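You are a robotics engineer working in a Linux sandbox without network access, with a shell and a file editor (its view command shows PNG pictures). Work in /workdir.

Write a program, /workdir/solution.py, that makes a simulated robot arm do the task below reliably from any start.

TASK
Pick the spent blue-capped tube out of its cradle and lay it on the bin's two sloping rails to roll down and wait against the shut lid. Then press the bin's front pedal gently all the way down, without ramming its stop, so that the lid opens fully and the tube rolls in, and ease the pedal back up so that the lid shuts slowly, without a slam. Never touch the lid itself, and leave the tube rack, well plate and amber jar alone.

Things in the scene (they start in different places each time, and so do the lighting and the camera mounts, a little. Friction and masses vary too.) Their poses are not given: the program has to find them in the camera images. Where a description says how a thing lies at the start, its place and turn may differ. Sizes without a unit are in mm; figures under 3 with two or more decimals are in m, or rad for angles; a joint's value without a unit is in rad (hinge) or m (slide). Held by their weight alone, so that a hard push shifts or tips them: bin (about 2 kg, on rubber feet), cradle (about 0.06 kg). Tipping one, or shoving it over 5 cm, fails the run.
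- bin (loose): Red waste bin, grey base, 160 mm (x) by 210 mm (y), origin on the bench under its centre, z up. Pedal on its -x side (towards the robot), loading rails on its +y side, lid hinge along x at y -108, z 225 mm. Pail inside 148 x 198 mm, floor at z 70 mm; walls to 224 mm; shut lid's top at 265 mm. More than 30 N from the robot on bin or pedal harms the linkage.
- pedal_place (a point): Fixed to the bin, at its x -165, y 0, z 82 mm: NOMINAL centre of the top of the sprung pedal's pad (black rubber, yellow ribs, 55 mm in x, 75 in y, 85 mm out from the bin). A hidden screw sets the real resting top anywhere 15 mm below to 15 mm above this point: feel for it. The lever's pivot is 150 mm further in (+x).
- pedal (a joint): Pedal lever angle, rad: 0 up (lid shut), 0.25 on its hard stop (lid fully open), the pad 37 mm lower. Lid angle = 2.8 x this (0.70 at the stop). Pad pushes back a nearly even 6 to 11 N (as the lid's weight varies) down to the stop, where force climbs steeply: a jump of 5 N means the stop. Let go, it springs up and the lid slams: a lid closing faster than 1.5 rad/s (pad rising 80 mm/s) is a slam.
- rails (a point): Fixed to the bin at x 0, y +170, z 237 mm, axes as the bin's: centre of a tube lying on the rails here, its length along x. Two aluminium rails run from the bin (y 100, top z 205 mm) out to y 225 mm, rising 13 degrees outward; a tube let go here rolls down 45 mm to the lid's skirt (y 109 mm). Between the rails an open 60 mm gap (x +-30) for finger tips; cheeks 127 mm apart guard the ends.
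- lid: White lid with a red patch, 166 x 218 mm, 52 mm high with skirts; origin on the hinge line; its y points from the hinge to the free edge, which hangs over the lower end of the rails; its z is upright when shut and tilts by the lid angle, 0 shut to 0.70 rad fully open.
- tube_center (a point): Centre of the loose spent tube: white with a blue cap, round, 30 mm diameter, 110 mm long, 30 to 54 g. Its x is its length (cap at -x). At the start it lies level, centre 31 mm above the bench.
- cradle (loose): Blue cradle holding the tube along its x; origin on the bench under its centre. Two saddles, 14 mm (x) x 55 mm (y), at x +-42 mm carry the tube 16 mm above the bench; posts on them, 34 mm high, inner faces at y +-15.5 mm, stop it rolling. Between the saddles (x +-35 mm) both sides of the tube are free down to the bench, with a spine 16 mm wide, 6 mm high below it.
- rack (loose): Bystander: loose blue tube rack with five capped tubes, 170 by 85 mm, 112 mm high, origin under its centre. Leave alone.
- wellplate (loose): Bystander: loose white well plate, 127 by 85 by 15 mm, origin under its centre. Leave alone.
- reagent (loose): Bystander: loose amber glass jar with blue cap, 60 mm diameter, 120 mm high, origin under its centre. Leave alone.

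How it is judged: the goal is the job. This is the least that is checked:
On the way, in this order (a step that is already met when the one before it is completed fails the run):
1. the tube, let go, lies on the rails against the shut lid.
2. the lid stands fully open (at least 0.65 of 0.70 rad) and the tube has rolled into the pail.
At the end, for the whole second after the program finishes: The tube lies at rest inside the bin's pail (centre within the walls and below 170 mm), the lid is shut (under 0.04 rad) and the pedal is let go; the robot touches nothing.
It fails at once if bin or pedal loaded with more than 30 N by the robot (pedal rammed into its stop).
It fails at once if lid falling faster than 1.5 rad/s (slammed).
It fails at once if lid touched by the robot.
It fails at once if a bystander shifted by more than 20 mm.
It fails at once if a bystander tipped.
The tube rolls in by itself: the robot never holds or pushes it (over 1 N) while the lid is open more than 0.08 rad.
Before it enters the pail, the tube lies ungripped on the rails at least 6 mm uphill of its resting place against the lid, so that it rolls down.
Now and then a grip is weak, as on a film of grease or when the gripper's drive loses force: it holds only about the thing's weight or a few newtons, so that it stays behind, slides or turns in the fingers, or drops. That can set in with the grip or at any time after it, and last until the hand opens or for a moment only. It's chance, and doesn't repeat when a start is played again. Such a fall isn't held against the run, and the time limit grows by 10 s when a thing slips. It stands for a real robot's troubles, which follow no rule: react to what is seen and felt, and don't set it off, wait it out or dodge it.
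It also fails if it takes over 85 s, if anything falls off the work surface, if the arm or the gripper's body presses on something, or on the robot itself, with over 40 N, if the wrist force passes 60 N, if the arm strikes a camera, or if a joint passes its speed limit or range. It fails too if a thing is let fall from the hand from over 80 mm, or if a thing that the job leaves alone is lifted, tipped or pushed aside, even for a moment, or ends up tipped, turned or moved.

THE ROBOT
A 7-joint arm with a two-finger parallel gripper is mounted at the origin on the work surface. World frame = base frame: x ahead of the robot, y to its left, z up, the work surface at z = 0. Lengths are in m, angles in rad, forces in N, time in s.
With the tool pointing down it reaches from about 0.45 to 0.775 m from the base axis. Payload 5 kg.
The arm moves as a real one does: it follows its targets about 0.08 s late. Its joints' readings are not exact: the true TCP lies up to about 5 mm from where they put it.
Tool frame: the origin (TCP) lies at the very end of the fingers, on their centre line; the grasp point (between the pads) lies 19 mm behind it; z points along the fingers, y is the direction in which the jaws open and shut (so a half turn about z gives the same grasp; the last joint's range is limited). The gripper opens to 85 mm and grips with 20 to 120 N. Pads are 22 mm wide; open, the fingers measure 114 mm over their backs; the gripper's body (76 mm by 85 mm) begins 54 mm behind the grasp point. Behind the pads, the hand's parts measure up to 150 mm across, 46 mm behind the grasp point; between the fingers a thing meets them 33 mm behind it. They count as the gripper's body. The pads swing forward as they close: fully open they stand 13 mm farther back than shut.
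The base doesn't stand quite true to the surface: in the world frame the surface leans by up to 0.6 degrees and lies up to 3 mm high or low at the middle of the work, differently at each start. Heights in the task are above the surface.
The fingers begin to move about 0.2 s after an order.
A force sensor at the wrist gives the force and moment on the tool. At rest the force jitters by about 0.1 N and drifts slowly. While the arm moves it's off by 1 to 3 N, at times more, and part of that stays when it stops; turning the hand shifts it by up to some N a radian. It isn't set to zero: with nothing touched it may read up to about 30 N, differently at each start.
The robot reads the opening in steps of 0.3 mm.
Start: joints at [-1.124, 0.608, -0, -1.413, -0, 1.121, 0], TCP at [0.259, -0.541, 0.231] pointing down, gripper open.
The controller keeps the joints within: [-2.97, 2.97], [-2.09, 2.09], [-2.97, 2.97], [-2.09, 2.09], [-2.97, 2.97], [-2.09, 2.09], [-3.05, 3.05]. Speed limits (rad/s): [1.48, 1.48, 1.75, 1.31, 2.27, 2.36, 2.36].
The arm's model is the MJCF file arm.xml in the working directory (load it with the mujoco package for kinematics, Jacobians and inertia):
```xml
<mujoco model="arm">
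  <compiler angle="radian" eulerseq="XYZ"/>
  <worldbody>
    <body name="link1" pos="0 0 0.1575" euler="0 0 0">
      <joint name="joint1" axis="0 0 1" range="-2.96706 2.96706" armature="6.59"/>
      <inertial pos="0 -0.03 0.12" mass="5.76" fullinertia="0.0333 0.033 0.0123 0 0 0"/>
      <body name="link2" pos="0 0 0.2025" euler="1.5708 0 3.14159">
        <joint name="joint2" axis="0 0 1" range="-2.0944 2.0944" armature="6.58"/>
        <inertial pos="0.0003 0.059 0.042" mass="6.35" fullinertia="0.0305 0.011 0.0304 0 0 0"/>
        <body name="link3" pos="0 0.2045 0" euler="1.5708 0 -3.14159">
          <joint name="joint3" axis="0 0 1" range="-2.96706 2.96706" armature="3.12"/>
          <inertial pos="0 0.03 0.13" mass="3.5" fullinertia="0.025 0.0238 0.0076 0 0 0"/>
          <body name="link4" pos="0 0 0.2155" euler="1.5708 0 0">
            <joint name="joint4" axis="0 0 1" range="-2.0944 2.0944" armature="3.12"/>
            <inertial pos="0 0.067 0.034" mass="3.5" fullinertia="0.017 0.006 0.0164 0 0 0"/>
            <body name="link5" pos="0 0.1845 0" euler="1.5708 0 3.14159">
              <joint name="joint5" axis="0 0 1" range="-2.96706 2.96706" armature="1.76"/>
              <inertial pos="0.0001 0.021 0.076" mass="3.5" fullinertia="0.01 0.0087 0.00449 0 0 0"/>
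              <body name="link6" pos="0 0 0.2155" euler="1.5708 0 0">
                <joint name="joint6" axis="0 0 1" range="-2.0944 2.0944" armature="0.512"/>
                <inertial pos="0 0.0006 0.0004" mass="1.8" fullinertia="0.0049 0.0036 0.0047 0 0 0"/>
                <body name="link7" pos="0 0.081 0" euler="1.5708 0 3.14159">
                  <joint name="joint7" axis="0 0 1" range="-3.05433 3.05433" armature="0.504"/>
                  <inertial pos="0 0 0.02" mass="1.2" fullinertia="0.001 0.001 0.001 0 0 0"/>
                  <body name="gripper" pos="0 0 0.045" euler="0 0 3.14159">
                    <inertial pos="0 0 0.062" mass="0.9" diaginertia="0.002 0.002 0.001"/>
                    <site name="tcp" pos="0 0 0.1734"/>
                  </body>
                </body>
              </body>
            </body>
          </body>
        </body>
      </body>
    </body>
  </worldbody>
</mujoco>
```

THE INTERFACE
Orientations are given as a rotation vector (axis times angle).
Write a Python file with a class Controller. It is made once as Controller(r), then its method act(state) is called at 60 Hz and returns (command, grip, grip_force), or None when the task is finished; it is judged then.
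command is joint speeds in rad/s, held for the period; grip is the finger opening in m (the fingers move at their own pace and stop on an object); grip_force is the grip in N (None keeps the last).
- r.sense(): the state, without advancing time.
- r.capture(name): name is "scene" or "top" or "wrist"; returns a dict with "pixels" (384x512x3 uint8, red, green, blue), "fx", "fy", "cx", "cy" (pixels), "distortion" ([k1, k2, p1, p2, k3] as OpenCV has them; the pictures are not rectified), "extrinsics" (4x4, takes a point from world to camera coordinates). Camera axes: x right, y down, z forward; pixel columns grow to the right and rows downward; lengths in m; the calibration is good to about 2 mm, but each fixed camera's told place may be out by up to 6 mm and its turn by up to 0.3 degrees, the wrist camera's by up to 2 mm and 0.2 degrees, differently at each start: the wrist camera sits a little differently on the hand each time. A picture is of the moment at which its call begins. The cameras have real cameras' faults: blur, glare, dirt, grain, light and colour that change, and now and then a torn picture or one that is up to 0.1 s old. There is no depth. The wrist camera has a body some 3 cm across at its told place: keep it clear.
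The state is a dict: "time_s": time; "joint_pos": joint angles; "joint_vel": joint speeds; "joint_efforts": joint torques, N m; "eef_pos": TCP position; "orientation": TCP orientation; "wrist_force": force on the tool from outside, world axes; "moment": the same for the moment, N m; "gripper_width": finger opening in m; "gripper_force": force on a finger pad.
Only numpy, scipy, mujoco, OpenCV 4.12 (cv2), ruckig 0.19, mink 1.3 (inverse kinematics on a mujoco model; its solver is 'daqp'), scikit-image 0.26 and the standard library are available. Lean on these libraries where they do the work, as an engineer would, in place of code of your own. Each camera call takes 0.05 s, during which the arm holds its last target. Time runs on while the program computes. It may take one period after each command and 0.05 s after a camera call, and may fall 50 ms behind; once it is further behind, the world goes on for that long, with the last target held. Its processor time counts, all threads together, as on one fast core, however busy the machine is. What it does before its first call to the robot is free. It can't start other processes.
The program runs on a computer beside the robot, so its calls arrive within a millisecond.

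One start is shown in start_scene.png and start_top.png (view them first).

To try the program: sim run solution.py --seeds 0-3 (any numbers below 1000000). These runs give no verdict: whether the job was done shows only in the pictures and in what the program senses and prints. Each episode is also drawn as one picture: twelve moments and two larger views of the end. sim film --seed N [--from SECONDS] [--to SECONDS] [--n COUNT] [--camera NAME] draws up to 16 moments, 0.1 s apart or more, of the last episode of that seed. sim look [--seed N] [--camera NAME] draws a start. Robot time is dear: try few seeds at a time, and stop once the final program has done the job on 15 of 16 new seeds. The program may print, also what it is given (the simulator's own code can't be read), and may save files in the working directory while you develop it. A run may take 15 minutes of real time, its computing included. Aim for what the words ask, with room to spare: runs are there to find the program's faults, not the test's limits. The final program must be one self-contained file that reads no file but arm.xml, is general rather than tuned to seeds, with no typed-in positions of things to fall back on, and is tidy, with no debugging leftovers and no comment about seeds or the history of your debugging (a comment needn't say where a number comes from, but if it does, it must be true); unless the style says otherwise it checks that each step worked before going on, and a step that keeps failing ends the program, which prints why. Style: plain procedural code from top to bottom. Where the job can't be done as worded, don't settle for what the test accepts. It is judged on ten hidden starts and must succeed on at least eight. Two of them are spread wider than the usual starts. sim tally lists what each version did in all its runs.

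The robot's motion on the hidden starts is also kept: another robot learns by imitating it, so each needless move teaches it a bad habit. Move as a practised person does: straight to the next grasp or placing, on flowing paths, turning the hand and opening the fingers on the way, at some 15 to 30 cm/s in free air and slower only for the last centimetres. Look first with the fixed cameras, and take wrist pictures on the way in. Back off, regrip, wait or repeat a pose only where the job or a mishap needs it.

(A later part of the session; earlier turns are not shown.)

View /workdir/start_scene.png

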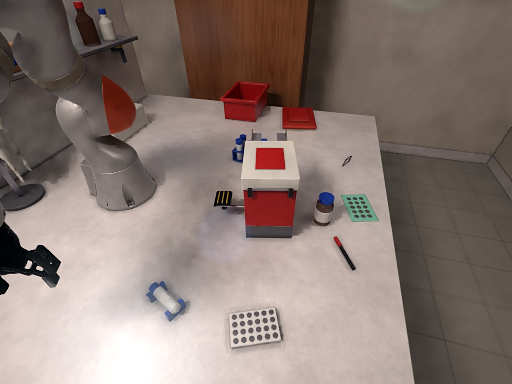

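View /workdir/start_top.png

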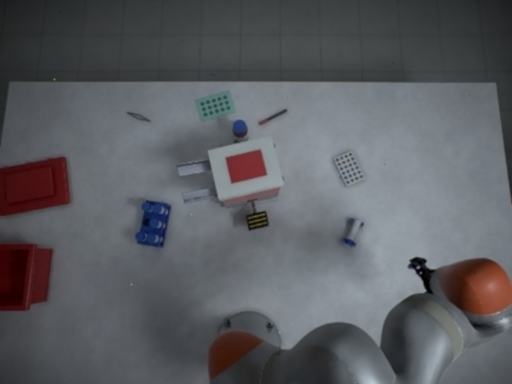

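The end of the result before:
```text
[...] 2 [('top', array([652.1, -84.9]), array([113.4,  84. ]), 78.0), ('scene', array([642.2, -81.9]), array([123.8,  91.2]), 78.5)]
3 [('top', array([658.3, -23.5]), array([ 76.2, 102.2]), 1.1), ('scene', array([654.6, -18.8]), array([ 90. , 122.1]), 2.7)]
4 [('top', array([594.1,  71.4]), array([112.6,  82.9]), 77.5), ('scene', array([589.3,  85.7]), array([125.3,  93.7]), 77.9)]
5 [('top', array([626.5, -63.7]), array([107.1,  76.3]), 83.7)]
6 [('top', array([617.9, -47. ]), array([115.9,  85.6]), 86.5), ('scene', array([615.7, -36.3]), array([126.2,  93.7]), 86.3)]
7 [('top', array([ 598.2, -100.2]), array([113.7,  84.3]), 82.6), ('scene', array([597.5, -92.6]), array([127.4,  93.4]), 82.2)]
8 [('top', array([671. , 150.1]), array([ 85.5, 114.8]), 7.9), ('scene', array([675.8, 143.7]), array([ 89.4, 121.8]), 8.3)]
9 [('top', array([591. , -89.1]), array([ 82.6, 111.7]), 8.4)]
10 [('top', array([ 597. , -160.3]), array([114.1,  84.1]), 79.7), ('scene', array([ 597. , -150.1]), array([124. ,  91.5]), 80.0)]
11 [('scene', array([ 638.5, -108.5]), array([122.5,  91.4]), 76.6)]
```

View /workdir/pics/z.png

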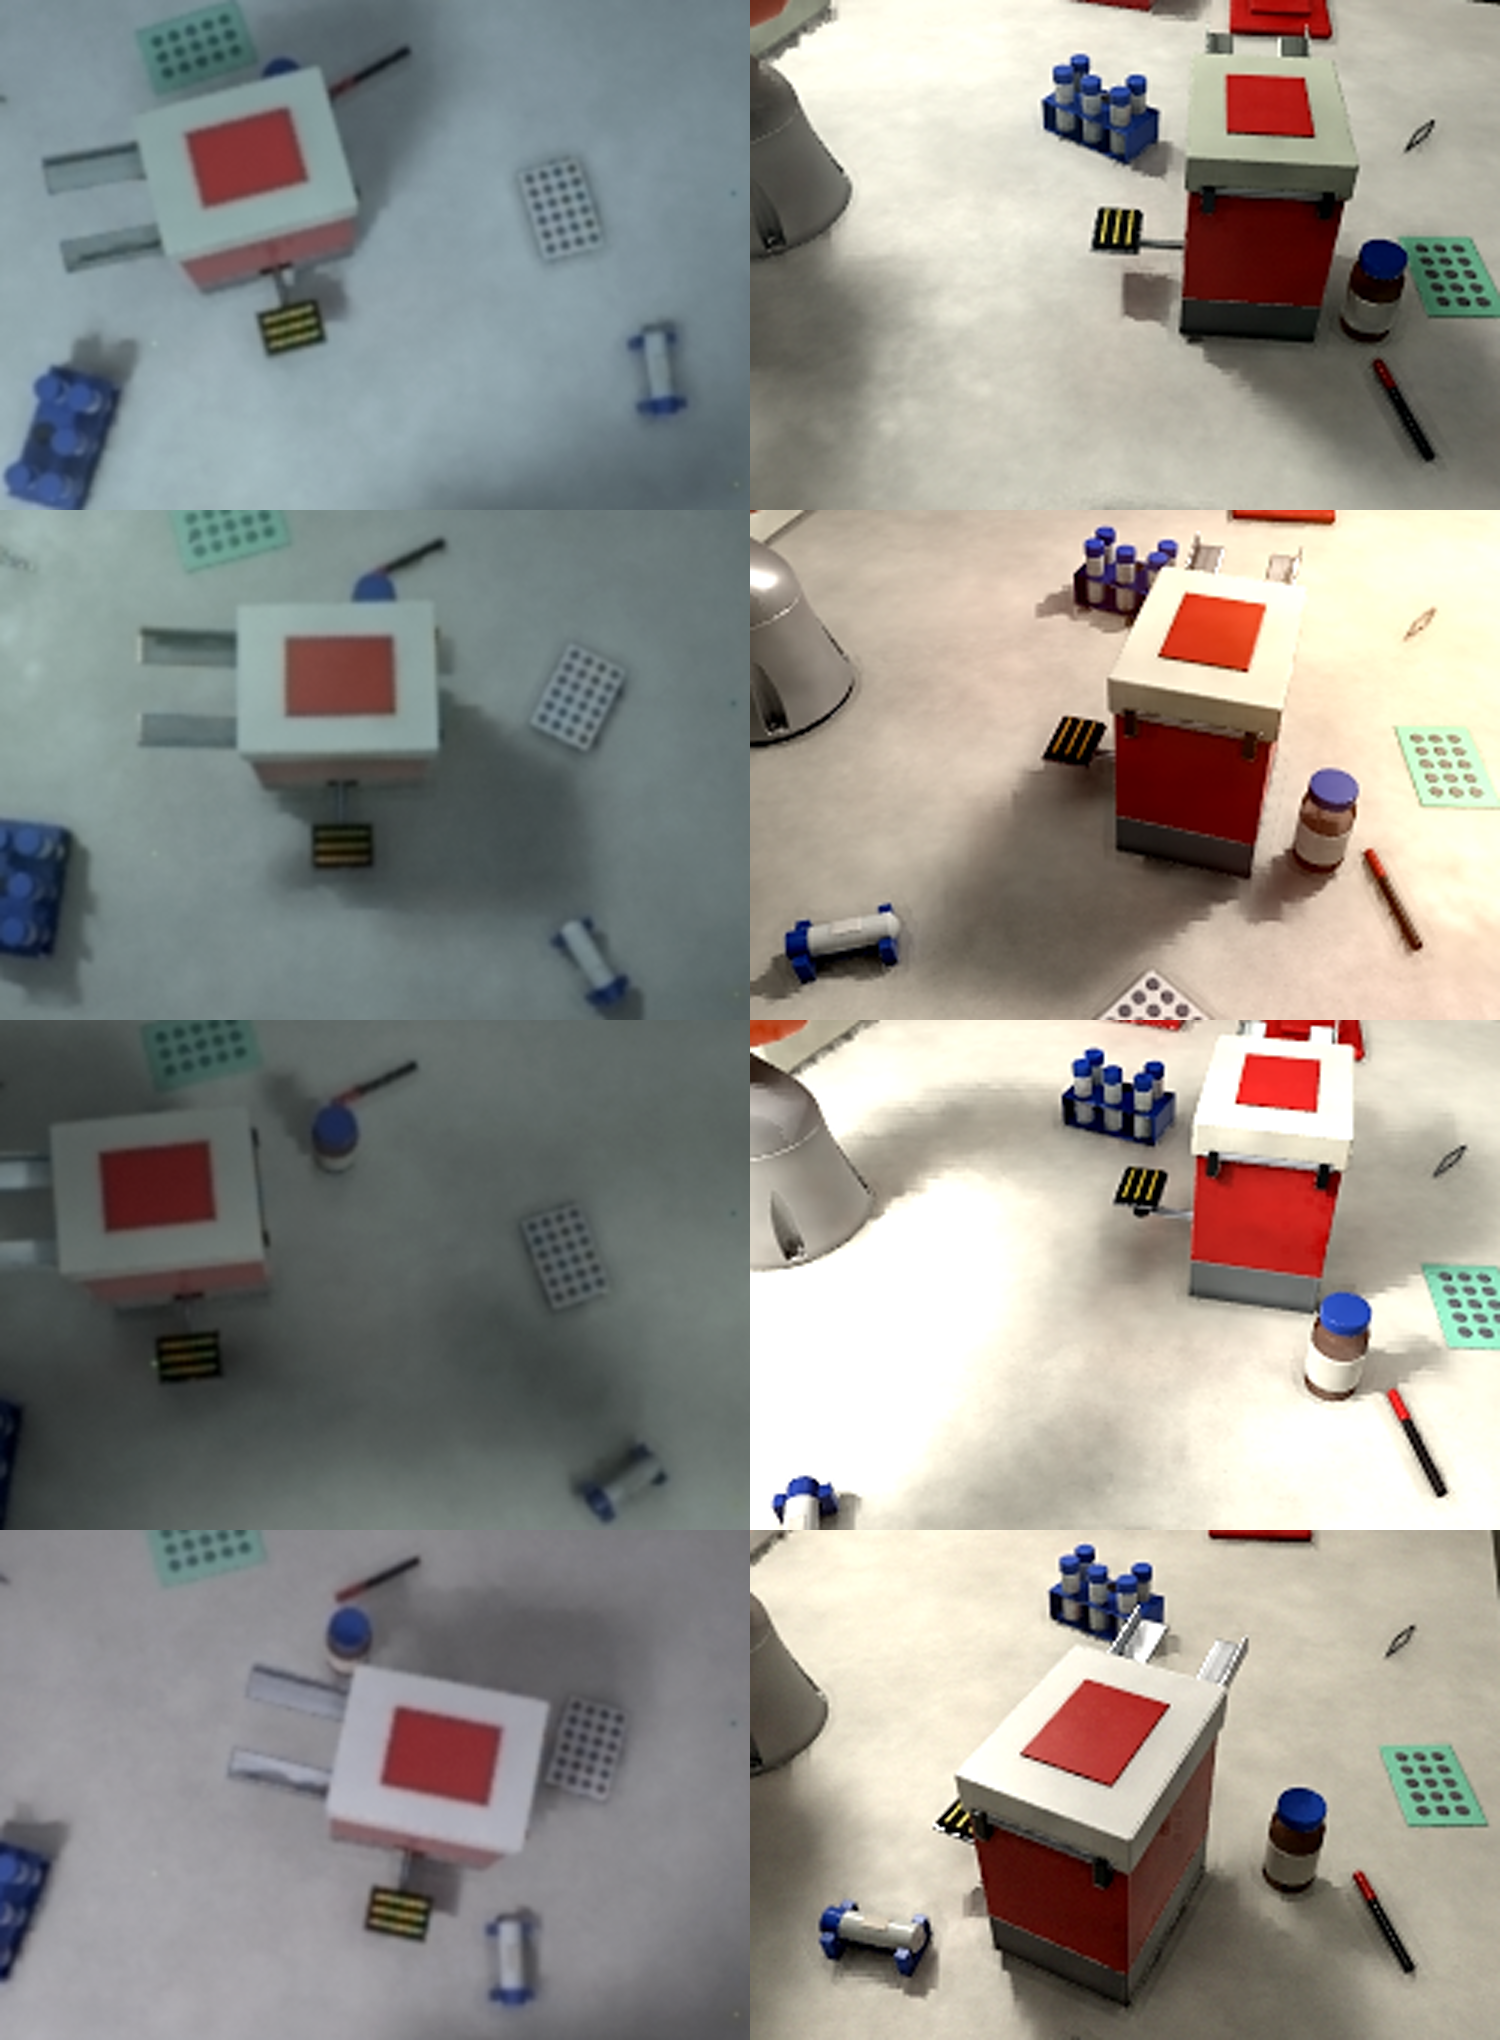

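```bash
cd /workdir; cat > vis.py <<'E'
import itertools
from types import SimpleNamespace
import cv2
import numpy as np
from scipy.spatial.transform import Rotation
cv2.setNumThreads(1)

LID_TOP = 0.265
PATCH_HALF = (0.045, 0.060)
TUBE_RADIUS, TUBE_HALF, CAP_LENGTH = 0.015, 0.055, 0.016
CRADLED_HEIGHT = 0.031

def turn(yaw, pitch=0.0):
    cy, sy, cp, sp = np.cos(yaw), np.sin(yaw), np.cos(pitch), np.sin(pitch)
    return np.array([[cy * cp, -sy, cy * sp], [sy * cp, cy, sy * sp], [-sp, 0.0, cp]])

def placed(pose, points):
    return np.asarray(points) @ turn(*pose[3:]).T + pose[:3]

def box(xs, ys, zs):
    return np.array(list(itertools.product(xs, ys, zs)), float)

def rod(x0, x1, radius):
    a = np.linspace(0, 2 * np.pi, 16, endpoint=False)
    return np.array([[x, radius * np.cos(t), radius * np.sin(t)] for x in (x0, x1) for t in a])

def prepare(shot):
    rgb = shot["pixels"].astype(np.float32)
    sample = rgb[::8, ::8].reshape(-1, 3)
    grey = sample.sum(1)
    white = np.median(sample[grey >= np.median(grey)], axis=0) + 1.0
    red, green, blue = cv2.split(rgb / white)
    E = shot["extrinsics"]
    return SimpleNamespace(
        K=np.array([[shot["fx"], 0, shot["cx"]], [0, shot["fy"], shot["cy"]], [0, 0, 1.0]]),
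        distortion=np.asarray(shot["distortion"], float), E=E, eye=-E[:3, :3].T @ E[:3, 3],
        red=np.clip((red - green) / (red + 0.1), -0.1, 1), blue=np.clip((blue - red) / (blue + 0.1), -0.1, 1), grey=(red + green + blue) / 3,
        clear=np.ones(red.shape, np.float32), pixels=shot["pixels"])

def project(view, points):
    return cv2.projectPoints(points @ view.E[:3, :3].T + view.E[:3, 3], np.zeros(3), np.zeros(3), view.K, view.distortion)[0][:, 0]

def flatten(view, image, corner, step, size):
    H = view.E[:3] @ np.array([[step, 0, corner[0]], [0, step, corner[1]], [0, 0, corner[2]], [0, 0, 1]])
    maps = cv2.initUndistortRectifyMap(view.K, view.distortion, np.linalg.inv(H), np.eye(3), size, cv2.CV_32FC1)
    return cv2.remap(image, *maps, cv2.INTER_LINEAR)

def patch_parts(eye):
    return [(box((-PATCH_HALF[0], PATCH_HALF[0]), (-PATCH_HALF[1], PATCH_HALF[1]), (0,)), 1)]

TUBE_BODY = np.vstack([rod(-TUBE_HALF + CAP_LENGTH, TUBE_HALF - 0.012, TUBE_RADIUS), rod(TUBE_HALF - 0.004, TUBE_HALF, 0.007)])
TUBE_CAP = rod(-TUBE_HALF, -TUBE_HALF + CAP_LENGTH, TUBE_RADIUS)
SADDLES = [box((x - 0.007, x + 0.007), (-0.0275, 0.0275), (-0.031, -0.015)) for x in (-0.042, 0.042)] + [box((-0.035, 0.035), (-0.008, 0.008), (-0.031, -0.025))]
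POSTS = {s: [box((x - 0.007, x + 0.007), (s * 0.0155, s * 0.0275), (-0.015, 0.003)) for x in (-0.042, 0.042)] for s in (-1, 1)}

def tube_parts(eye):
    parts = [(TUBE_BODY, 0), (TUBE_CAP, 1)]
    return parts if eye[0] < -TUBE_HALF + CAP_LENGTH else parts[::-1]

def cradle_parts(eye):
    near = 1 if eye[1] > 0 else -1
    return [(p, 1) for p in SADDLES + POSTS[-near]] + tube_parts(eye) + [(p, 1) for p in POSTS[near]]

def draw(parts, pose, eye, corner, step, cells, fine=4):
    """silhouette cast from eye onto the level plane through corner"""
    canvas = np.zeros((cells * fine, cells * fine), np.uint8)
    R = turn(*pose[3:])
    for points, value in parts(R.T @ (eye - pose[:3])):
        ray = points @ R.T + (pose[:3] - eye)
        flat = eye[:2] + ray[:, :2] * ((corner[2] - eye[2]) / ray[:, 2:])
        pixel = ((flat - corner[:2]) / step + 0.5) * fine - 0.5
        cv2.fillConvexPoly(canvas, cv2.convexHull(np.rint(pixel * 16).astype(np.int32)), 255 * value, cv2.LINE_8, 4)
    return cv2.resize(canvas, (cells, cells), interpolation=cv2.INTER_AREA).astype(np.float32) / 255

def search(views, colour, parts, height, half):
    step, corner, size = 0.004, np.array([0.2, -0.7, height]), (190, 320)
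    flat = sum(flatten(v, getattr(v, colour), corner, step, size) for v in views)
    flat = cv2.GaussianBlur(flat, (0, 0), 1.0)
    flat[::2, ::2] += 0.1
    cells = 2 * round(half / step) + 1
    best = (-1.0, None)
    for yaw in np.radians(np.arange(-180, 180, 10)):
        template = draw(parts, np.array([0, 0, 0, yaw]), np.array([0, 0, 9.0]), -(cells // 2) * np.array([step, step, 0]), step, cells)
        scores = cv2.matchTemplate(flat, cv2.GaussianBlur(template, (0, 0), 1.0), cv2.TM_CCOEFF_NORMED)
        _, score, _, at = cv2.minMaxLoc(scores)
        if score > best[0]:
            best = (score, np.array([*(corner[:2] + (np.array(at) + cells // 2) * step), height, yaw]))
    return best[1], best[0]

def fit(view, colour, parts, guess, half, free=(0, 1, 3), dbg=None):
    cells = 72
    step = 2 * np.hypot(*half) / cells
    corner = guess[:3] - (cells - 1) / 2 * np.array([step, step, 0])
    seen = flatten(view, getattr(view, colour), corner, step, (cells, cells))
    clear = flatten(view, view.clear, corner, step, (cells, cells))
    window = lambda eye: [(box((-half[0], half[0]), (-half[1], half[1]), (0,)), 1)]
    nudges = np.array([0.001, 0.001, 0.003, 0.015, 0.05])
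    pose = guess.copy()
    for blur in (3.0, 3.0, 2.0, 1.5, 1.0, 1.0, 1.0):
        weight = (clear > 0.99) * draw(window, pose, view.eye, corner, step, cells, 1)
        used = weight > 0
        if used.sum() < 300: return guess, 0.0
        smooth = lambda image: cv2.GaussianBlur(image * weight, (0, 0), blur)[used]
        model = draw(parts, pose, view.eye, corner, step, cells)
        columns = [smooth(model), smooth(np.ones_like(model))]
        for k in free:
            d = np.eye(len(pose))[k] * nudges[k]
            columns.append(smooth(draw(parts, pose + d, view.eye, corner, step, cells) - draw(parts, pose - d, view.eye, corner, step, cells)) / 2)
        target = smooth(seen)
        gain, _, *moves = np.linalg.lstsq(np.array(columns).T, target, rcond=None)[0]
        if gain < 0.03: return guess, 0.0
        pose[list(free)] += np.clip(np.array(moves) / gain, -8, 8) * nudges[list(free)]
    if dbg is not None:
        im = flatten(view, view.pixels, corner, step/4, (cells*4, cells*4))
        m = draw(parts, pose, view.eye, corner, step/4, cells*4, 1)
        cv2.drawContours(im, cv2.findContours((m>.5).astype('u1'), cv2.RETR_LIST, cv2.CHAIN_APPROX_NONE)[0], -1, (0,255,0), 1)
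        dbg.append(im)
    return pose, np.corrcoef(columns[0], target)[0, 1]
E
cat > ex2.py <<'E'
from vis import *
import pickle,time
np.set_printoptions(precision=4,suppress=True,linewidth=200)
dbg=[]
for i in range(12):
    d=pickle.load(open(f'data/s{i}.pkl','rb'))
    t=time.process_time();V=[prepare(d[n]) for n in ('top','scene','wrist')];t1=time.process_time()
    b,sb=search(V[:2],'red',patch_parts,LID_TOP,.08);c,sc=search(V[:2],'blue',cradle_parts,.031,.07);t2=time.process_time()
    print(i,b,round(sb,2),c,round(sc,2),t1-t,t2-t1)
    for v in V[:2]: print('   bin',*fit(v,'red',patch_parts,b,(.07,.09)))
    t=time.process_time()
    for v in V: print('   cr',*fit(v,'blue',cradle_parts,c,(.07,.045),dbg=dbg))
    print(time.process_time()-t)
dbg=dbg[:30]
while len(dbg)%6: dbg.append(dbg[0]*0)
cv2.imwrite('pics/z.png',np.vstack([np.hstack(dbg[k:k+6]) for k in range(0,len(dbg),6)])[...,::-1])
E
OMP_NUM_THREADS=1 python ex2.py
```

View /workdir/pics/z.png

```text
0 [ 0.64   -0.108   0.265  -0.1745] 0.97 [ 0.456  -0.456   0.031   0.1745] 0.85 0.021892018999999985 0.07334786700000001
   bin [ 0.6449 -0.112   0.265  -0.249 ] 0.9843982614981701
   bin [ 0.6374 -0.1036  0.265  -0.2299] 0.9689727839824072
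   cr [ 0.4631 -0.457   0.031   0.101 ] 0.8755225265278238
   cr [ 0.453  -0.4565  0.031   0.0948] 0.8784728522536208
   cr [ 0.4659 -0.4509  0.031   0.1193] 0.9381864062688617
0.04209665600000001
1 [ 0.696   0.06    0.265  -2.9671] 0.98 [ 0.46  -0.448  0.031  0.   ] 0.86 0.02047803800000003 0.07117584799999999
   bin [ 0.6906  0.0661  0.265  -2.9178] 0.9854485618278341
   bin [ 0.696   0.056   0.265  -2.9215] 0.9959738301321676
   cr [ 0.4568 -0.4375  0.031   0.049 ] 0.8711325595417164
   cr [ 0.4626 -0.4487  0.031   0.0366] 0.8981223547921786
   cr [ 0.4683 -0.4407  0.031   0.067 ] 0.9326882739675946
0.04472438700000003
2 [ 0.644  -0.084   0.265  -0.1745] 0.98 [ 0.568  -0.352   0.031   0.1745] 0.89 0.009597504000000034 0.07994688100000003
   bin [ 0.6521 -0.0848  0.265  -0.1998] 0.9855745819690455
   bin [ 0.6408 -0.0826  0.265  -0.1984] 0.9783854989526952
   cr [ 0.5752 -0.3541  0.031   0.1133] 0.8617767980637216
   cr [ 0.5661 -0.351   0.031   0.1395] 0.8369818534385137
   cr [ 0.5688 -0.3493  0.031   0.1094] 0.9847541545806353
0.045739898
3 [ 0.656  -0.02    0.265  -3.1416] 0.99 [ 0.36   -0.344   0.031   0.5236] 0.88 0.008204883000000107 0.07452551899999993
   bin [ 0.6577 -0.0209  0.265  -3.1004] 0.9831599501715145
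   bin [ 0.6543 -0.0195  0.265  -3.0968] 0.9959862203607698
   cr [ 0.3588 -0.344   0.031   0.563 ] 0.829060509300068
   cr [ 0.3621 -0.3418  0.031   0.5504] 0.7798300838408937
   cr [ 0.3599 -0.3387  0.031   0.6374] 0.6539520780735554
0.043280447
4 [ 0.592   0.08    0.265  -0.1745] 0.98 [ 0.48   -0.248   0.031   0.6981] 0.88 0.007604923000000152 0.07852558999999992
   bin [ 0.594   0.0714  0.265  -0.2146] 0.9862741239645619
   bin [ 0.5895  0.0858  0.265  -0.2083] 0.9953865541696612
   cr [ 0.4838 -0.2513  0.031   0.6962] 0.8388781262887929
   cr [ 0.4797 -0.2452  0.031   0.6737] 0.7845322168810489
   cr [ 0.4894 -0.2383  0.031   0.7658] 0.9534771916135023
0.04840340899999984
5 [ 0.628  -0.064   0.265  -0.1745] 0.98 [ 0.504  -0.504   0.031  -0.6981] 0.88 0.007679262999999992 0.07596609899999995
   bin [ 0.6268 -0.0635  0.265  -0.1168] 0.9841427510774751
   bin [ 0.6289 -0.0634  0.265  -0.093 ] 0.9540199003234319
   cr [ 0.5007 -0.5022  0.031  -0.6231] 0.9120372125621641
   cr [ 0.5053 -0.5059  0.031  -0.6212] 0.8702582440691621
   cr [ 0.5099 -0.5027  0.031  -0.5977] 0.9140195589038949
0.04236338599999989
6 [ 0.616  -0.04    0.265  -3.1416] 0.99 [ 0.428  -0.388   0.031   0.5236] 0.88 0.008602322999999856 0.07065577700000003
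   bin [ 0.6175 -0.0468  0.265  -3.1994] 0.9883733738808606
   bin [ 0.616  -0.0363  0.265  -3.2023] 0.9962492588656192
   cr [ 0.4263 -0.3895  0.031   0.461 ] 0.8425722946628091
   cr [ 0.4245 -0.3818  0.031   0.4449] 0.7786206087391391
   cr [ 0.4304 -0.3759  0.031   0.4787] 0.9390827320360687
0.04216159599999991
7 [ 0.596  -0.096   0.265  -0.1745] 0.99 [ 0.484  -0.468   0.031  -0.1745] 0.86 0.011976975000000056 0.07469791800000003
   bin [ 0.5989 -0.1003  0.265  -0.1379] 0.987744634879008
   bin [ 0.5976 -0.0926  0.265  -0.137 ] 0.9943946975334155
   cr [ 0.4831 -0.4726  0.031  -0.0975] 0.8449520033853394
   cr [ 0.4807 -0.4694  0.031  -0.1155] 0.8685629747461392
   cr [ 0.489  -0.4655  0.031  -0.0799] 0.8946854113345627
0.04942416899999991
8 [ 0.672   0.148   0.265  -2.9671] 0.98 [ 0.372  -0.424   0.031  -1.0472] 0.83 0.006738903000000018 0.0826416419999998
   bin [ 0.6711  0.1502  0.265  -3.0012] 0.9873757053123694
   bin [ 0.6758  0.1438  0.265  -2.9991] 0.9968534200603927
   cr [ 0.366  -0.4285  0.031  -0.9744] 0.8790109832087505
   cr [ 0.3728 -0.4256  0.031  -0.9563] 0.8489484505715286
   cr [ 0.3701 -0.4181  0.031  -0.9379] 0.893970068800631
0.04597673800000002
9 [ 0.592  -0.088   0.265  -2.9671] 0.95 [ 0.456  -0.328   0.031  -0.5236] 0.75 0.009270032999999955 0.07208493799999993
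   bin [ 0.5909 -0.0891  0.265  -3.0028] 0.9841249335353827
   bin [ 0.588  -0.0853  0.265  -2.9832] 0.5668294055515547
   cr [ 0.4619 -0.3284  0.031  -0.5887] 0.8750327436339974
   cr [ 0.45   -0.3242  0.031  -0.5827] 0.8151411048952595
   cr [ 0.4589 -0.3213  0.031  -0.5467] 0.878669422237068
0.04683398799999994
10 [ 0.596  -0.152   0.265  -0.1745] 0.98 [ 0.38  -0.272  0.031  0.   ] 0.81 0.0062593330000000336 0.07654199900000003
   bin [ 0.5971 -0.1602  0.265  -0.1792] 0.9873340377424823
   bin [ 0.5976 -0.1497  0.265  -0.172 ] 0.991330829004689
   cr [ 0.3787 -0.276   0.031   0.0558] 0.844023790385541
   cr [ 0.3801 -0.2702  0.031   0.0328] 0.7982579154192786
   cr [ 0.3806 -0.2667  0.031   0.0758] 0.5668122463863791
0.04687663800000008
11 [ 0.64   -0.108   0.265  -0.1745] 0.98 [ 0.476  -0.464   0.031   0.1745] 0.92 0.009986054000000077 0.08173491199999994
   bin [ 0.6376 -0.104   0.265  -0.2394] 0.9759246835928375
   bin [ 0.6386 -0.1087  0.265  -0.2348] 0.9992198624562874
   cr [ 0.4747 -0.461   0.031   0.1298] 0.8482706419149859
   cr [ 0.4748 -0.4617  0.031   0.1386] 0.8316158628335983
   cr [ 0.4816 -0.4536  0.031   0.1559] 0.9447040681195791
0.04503283800000002
```

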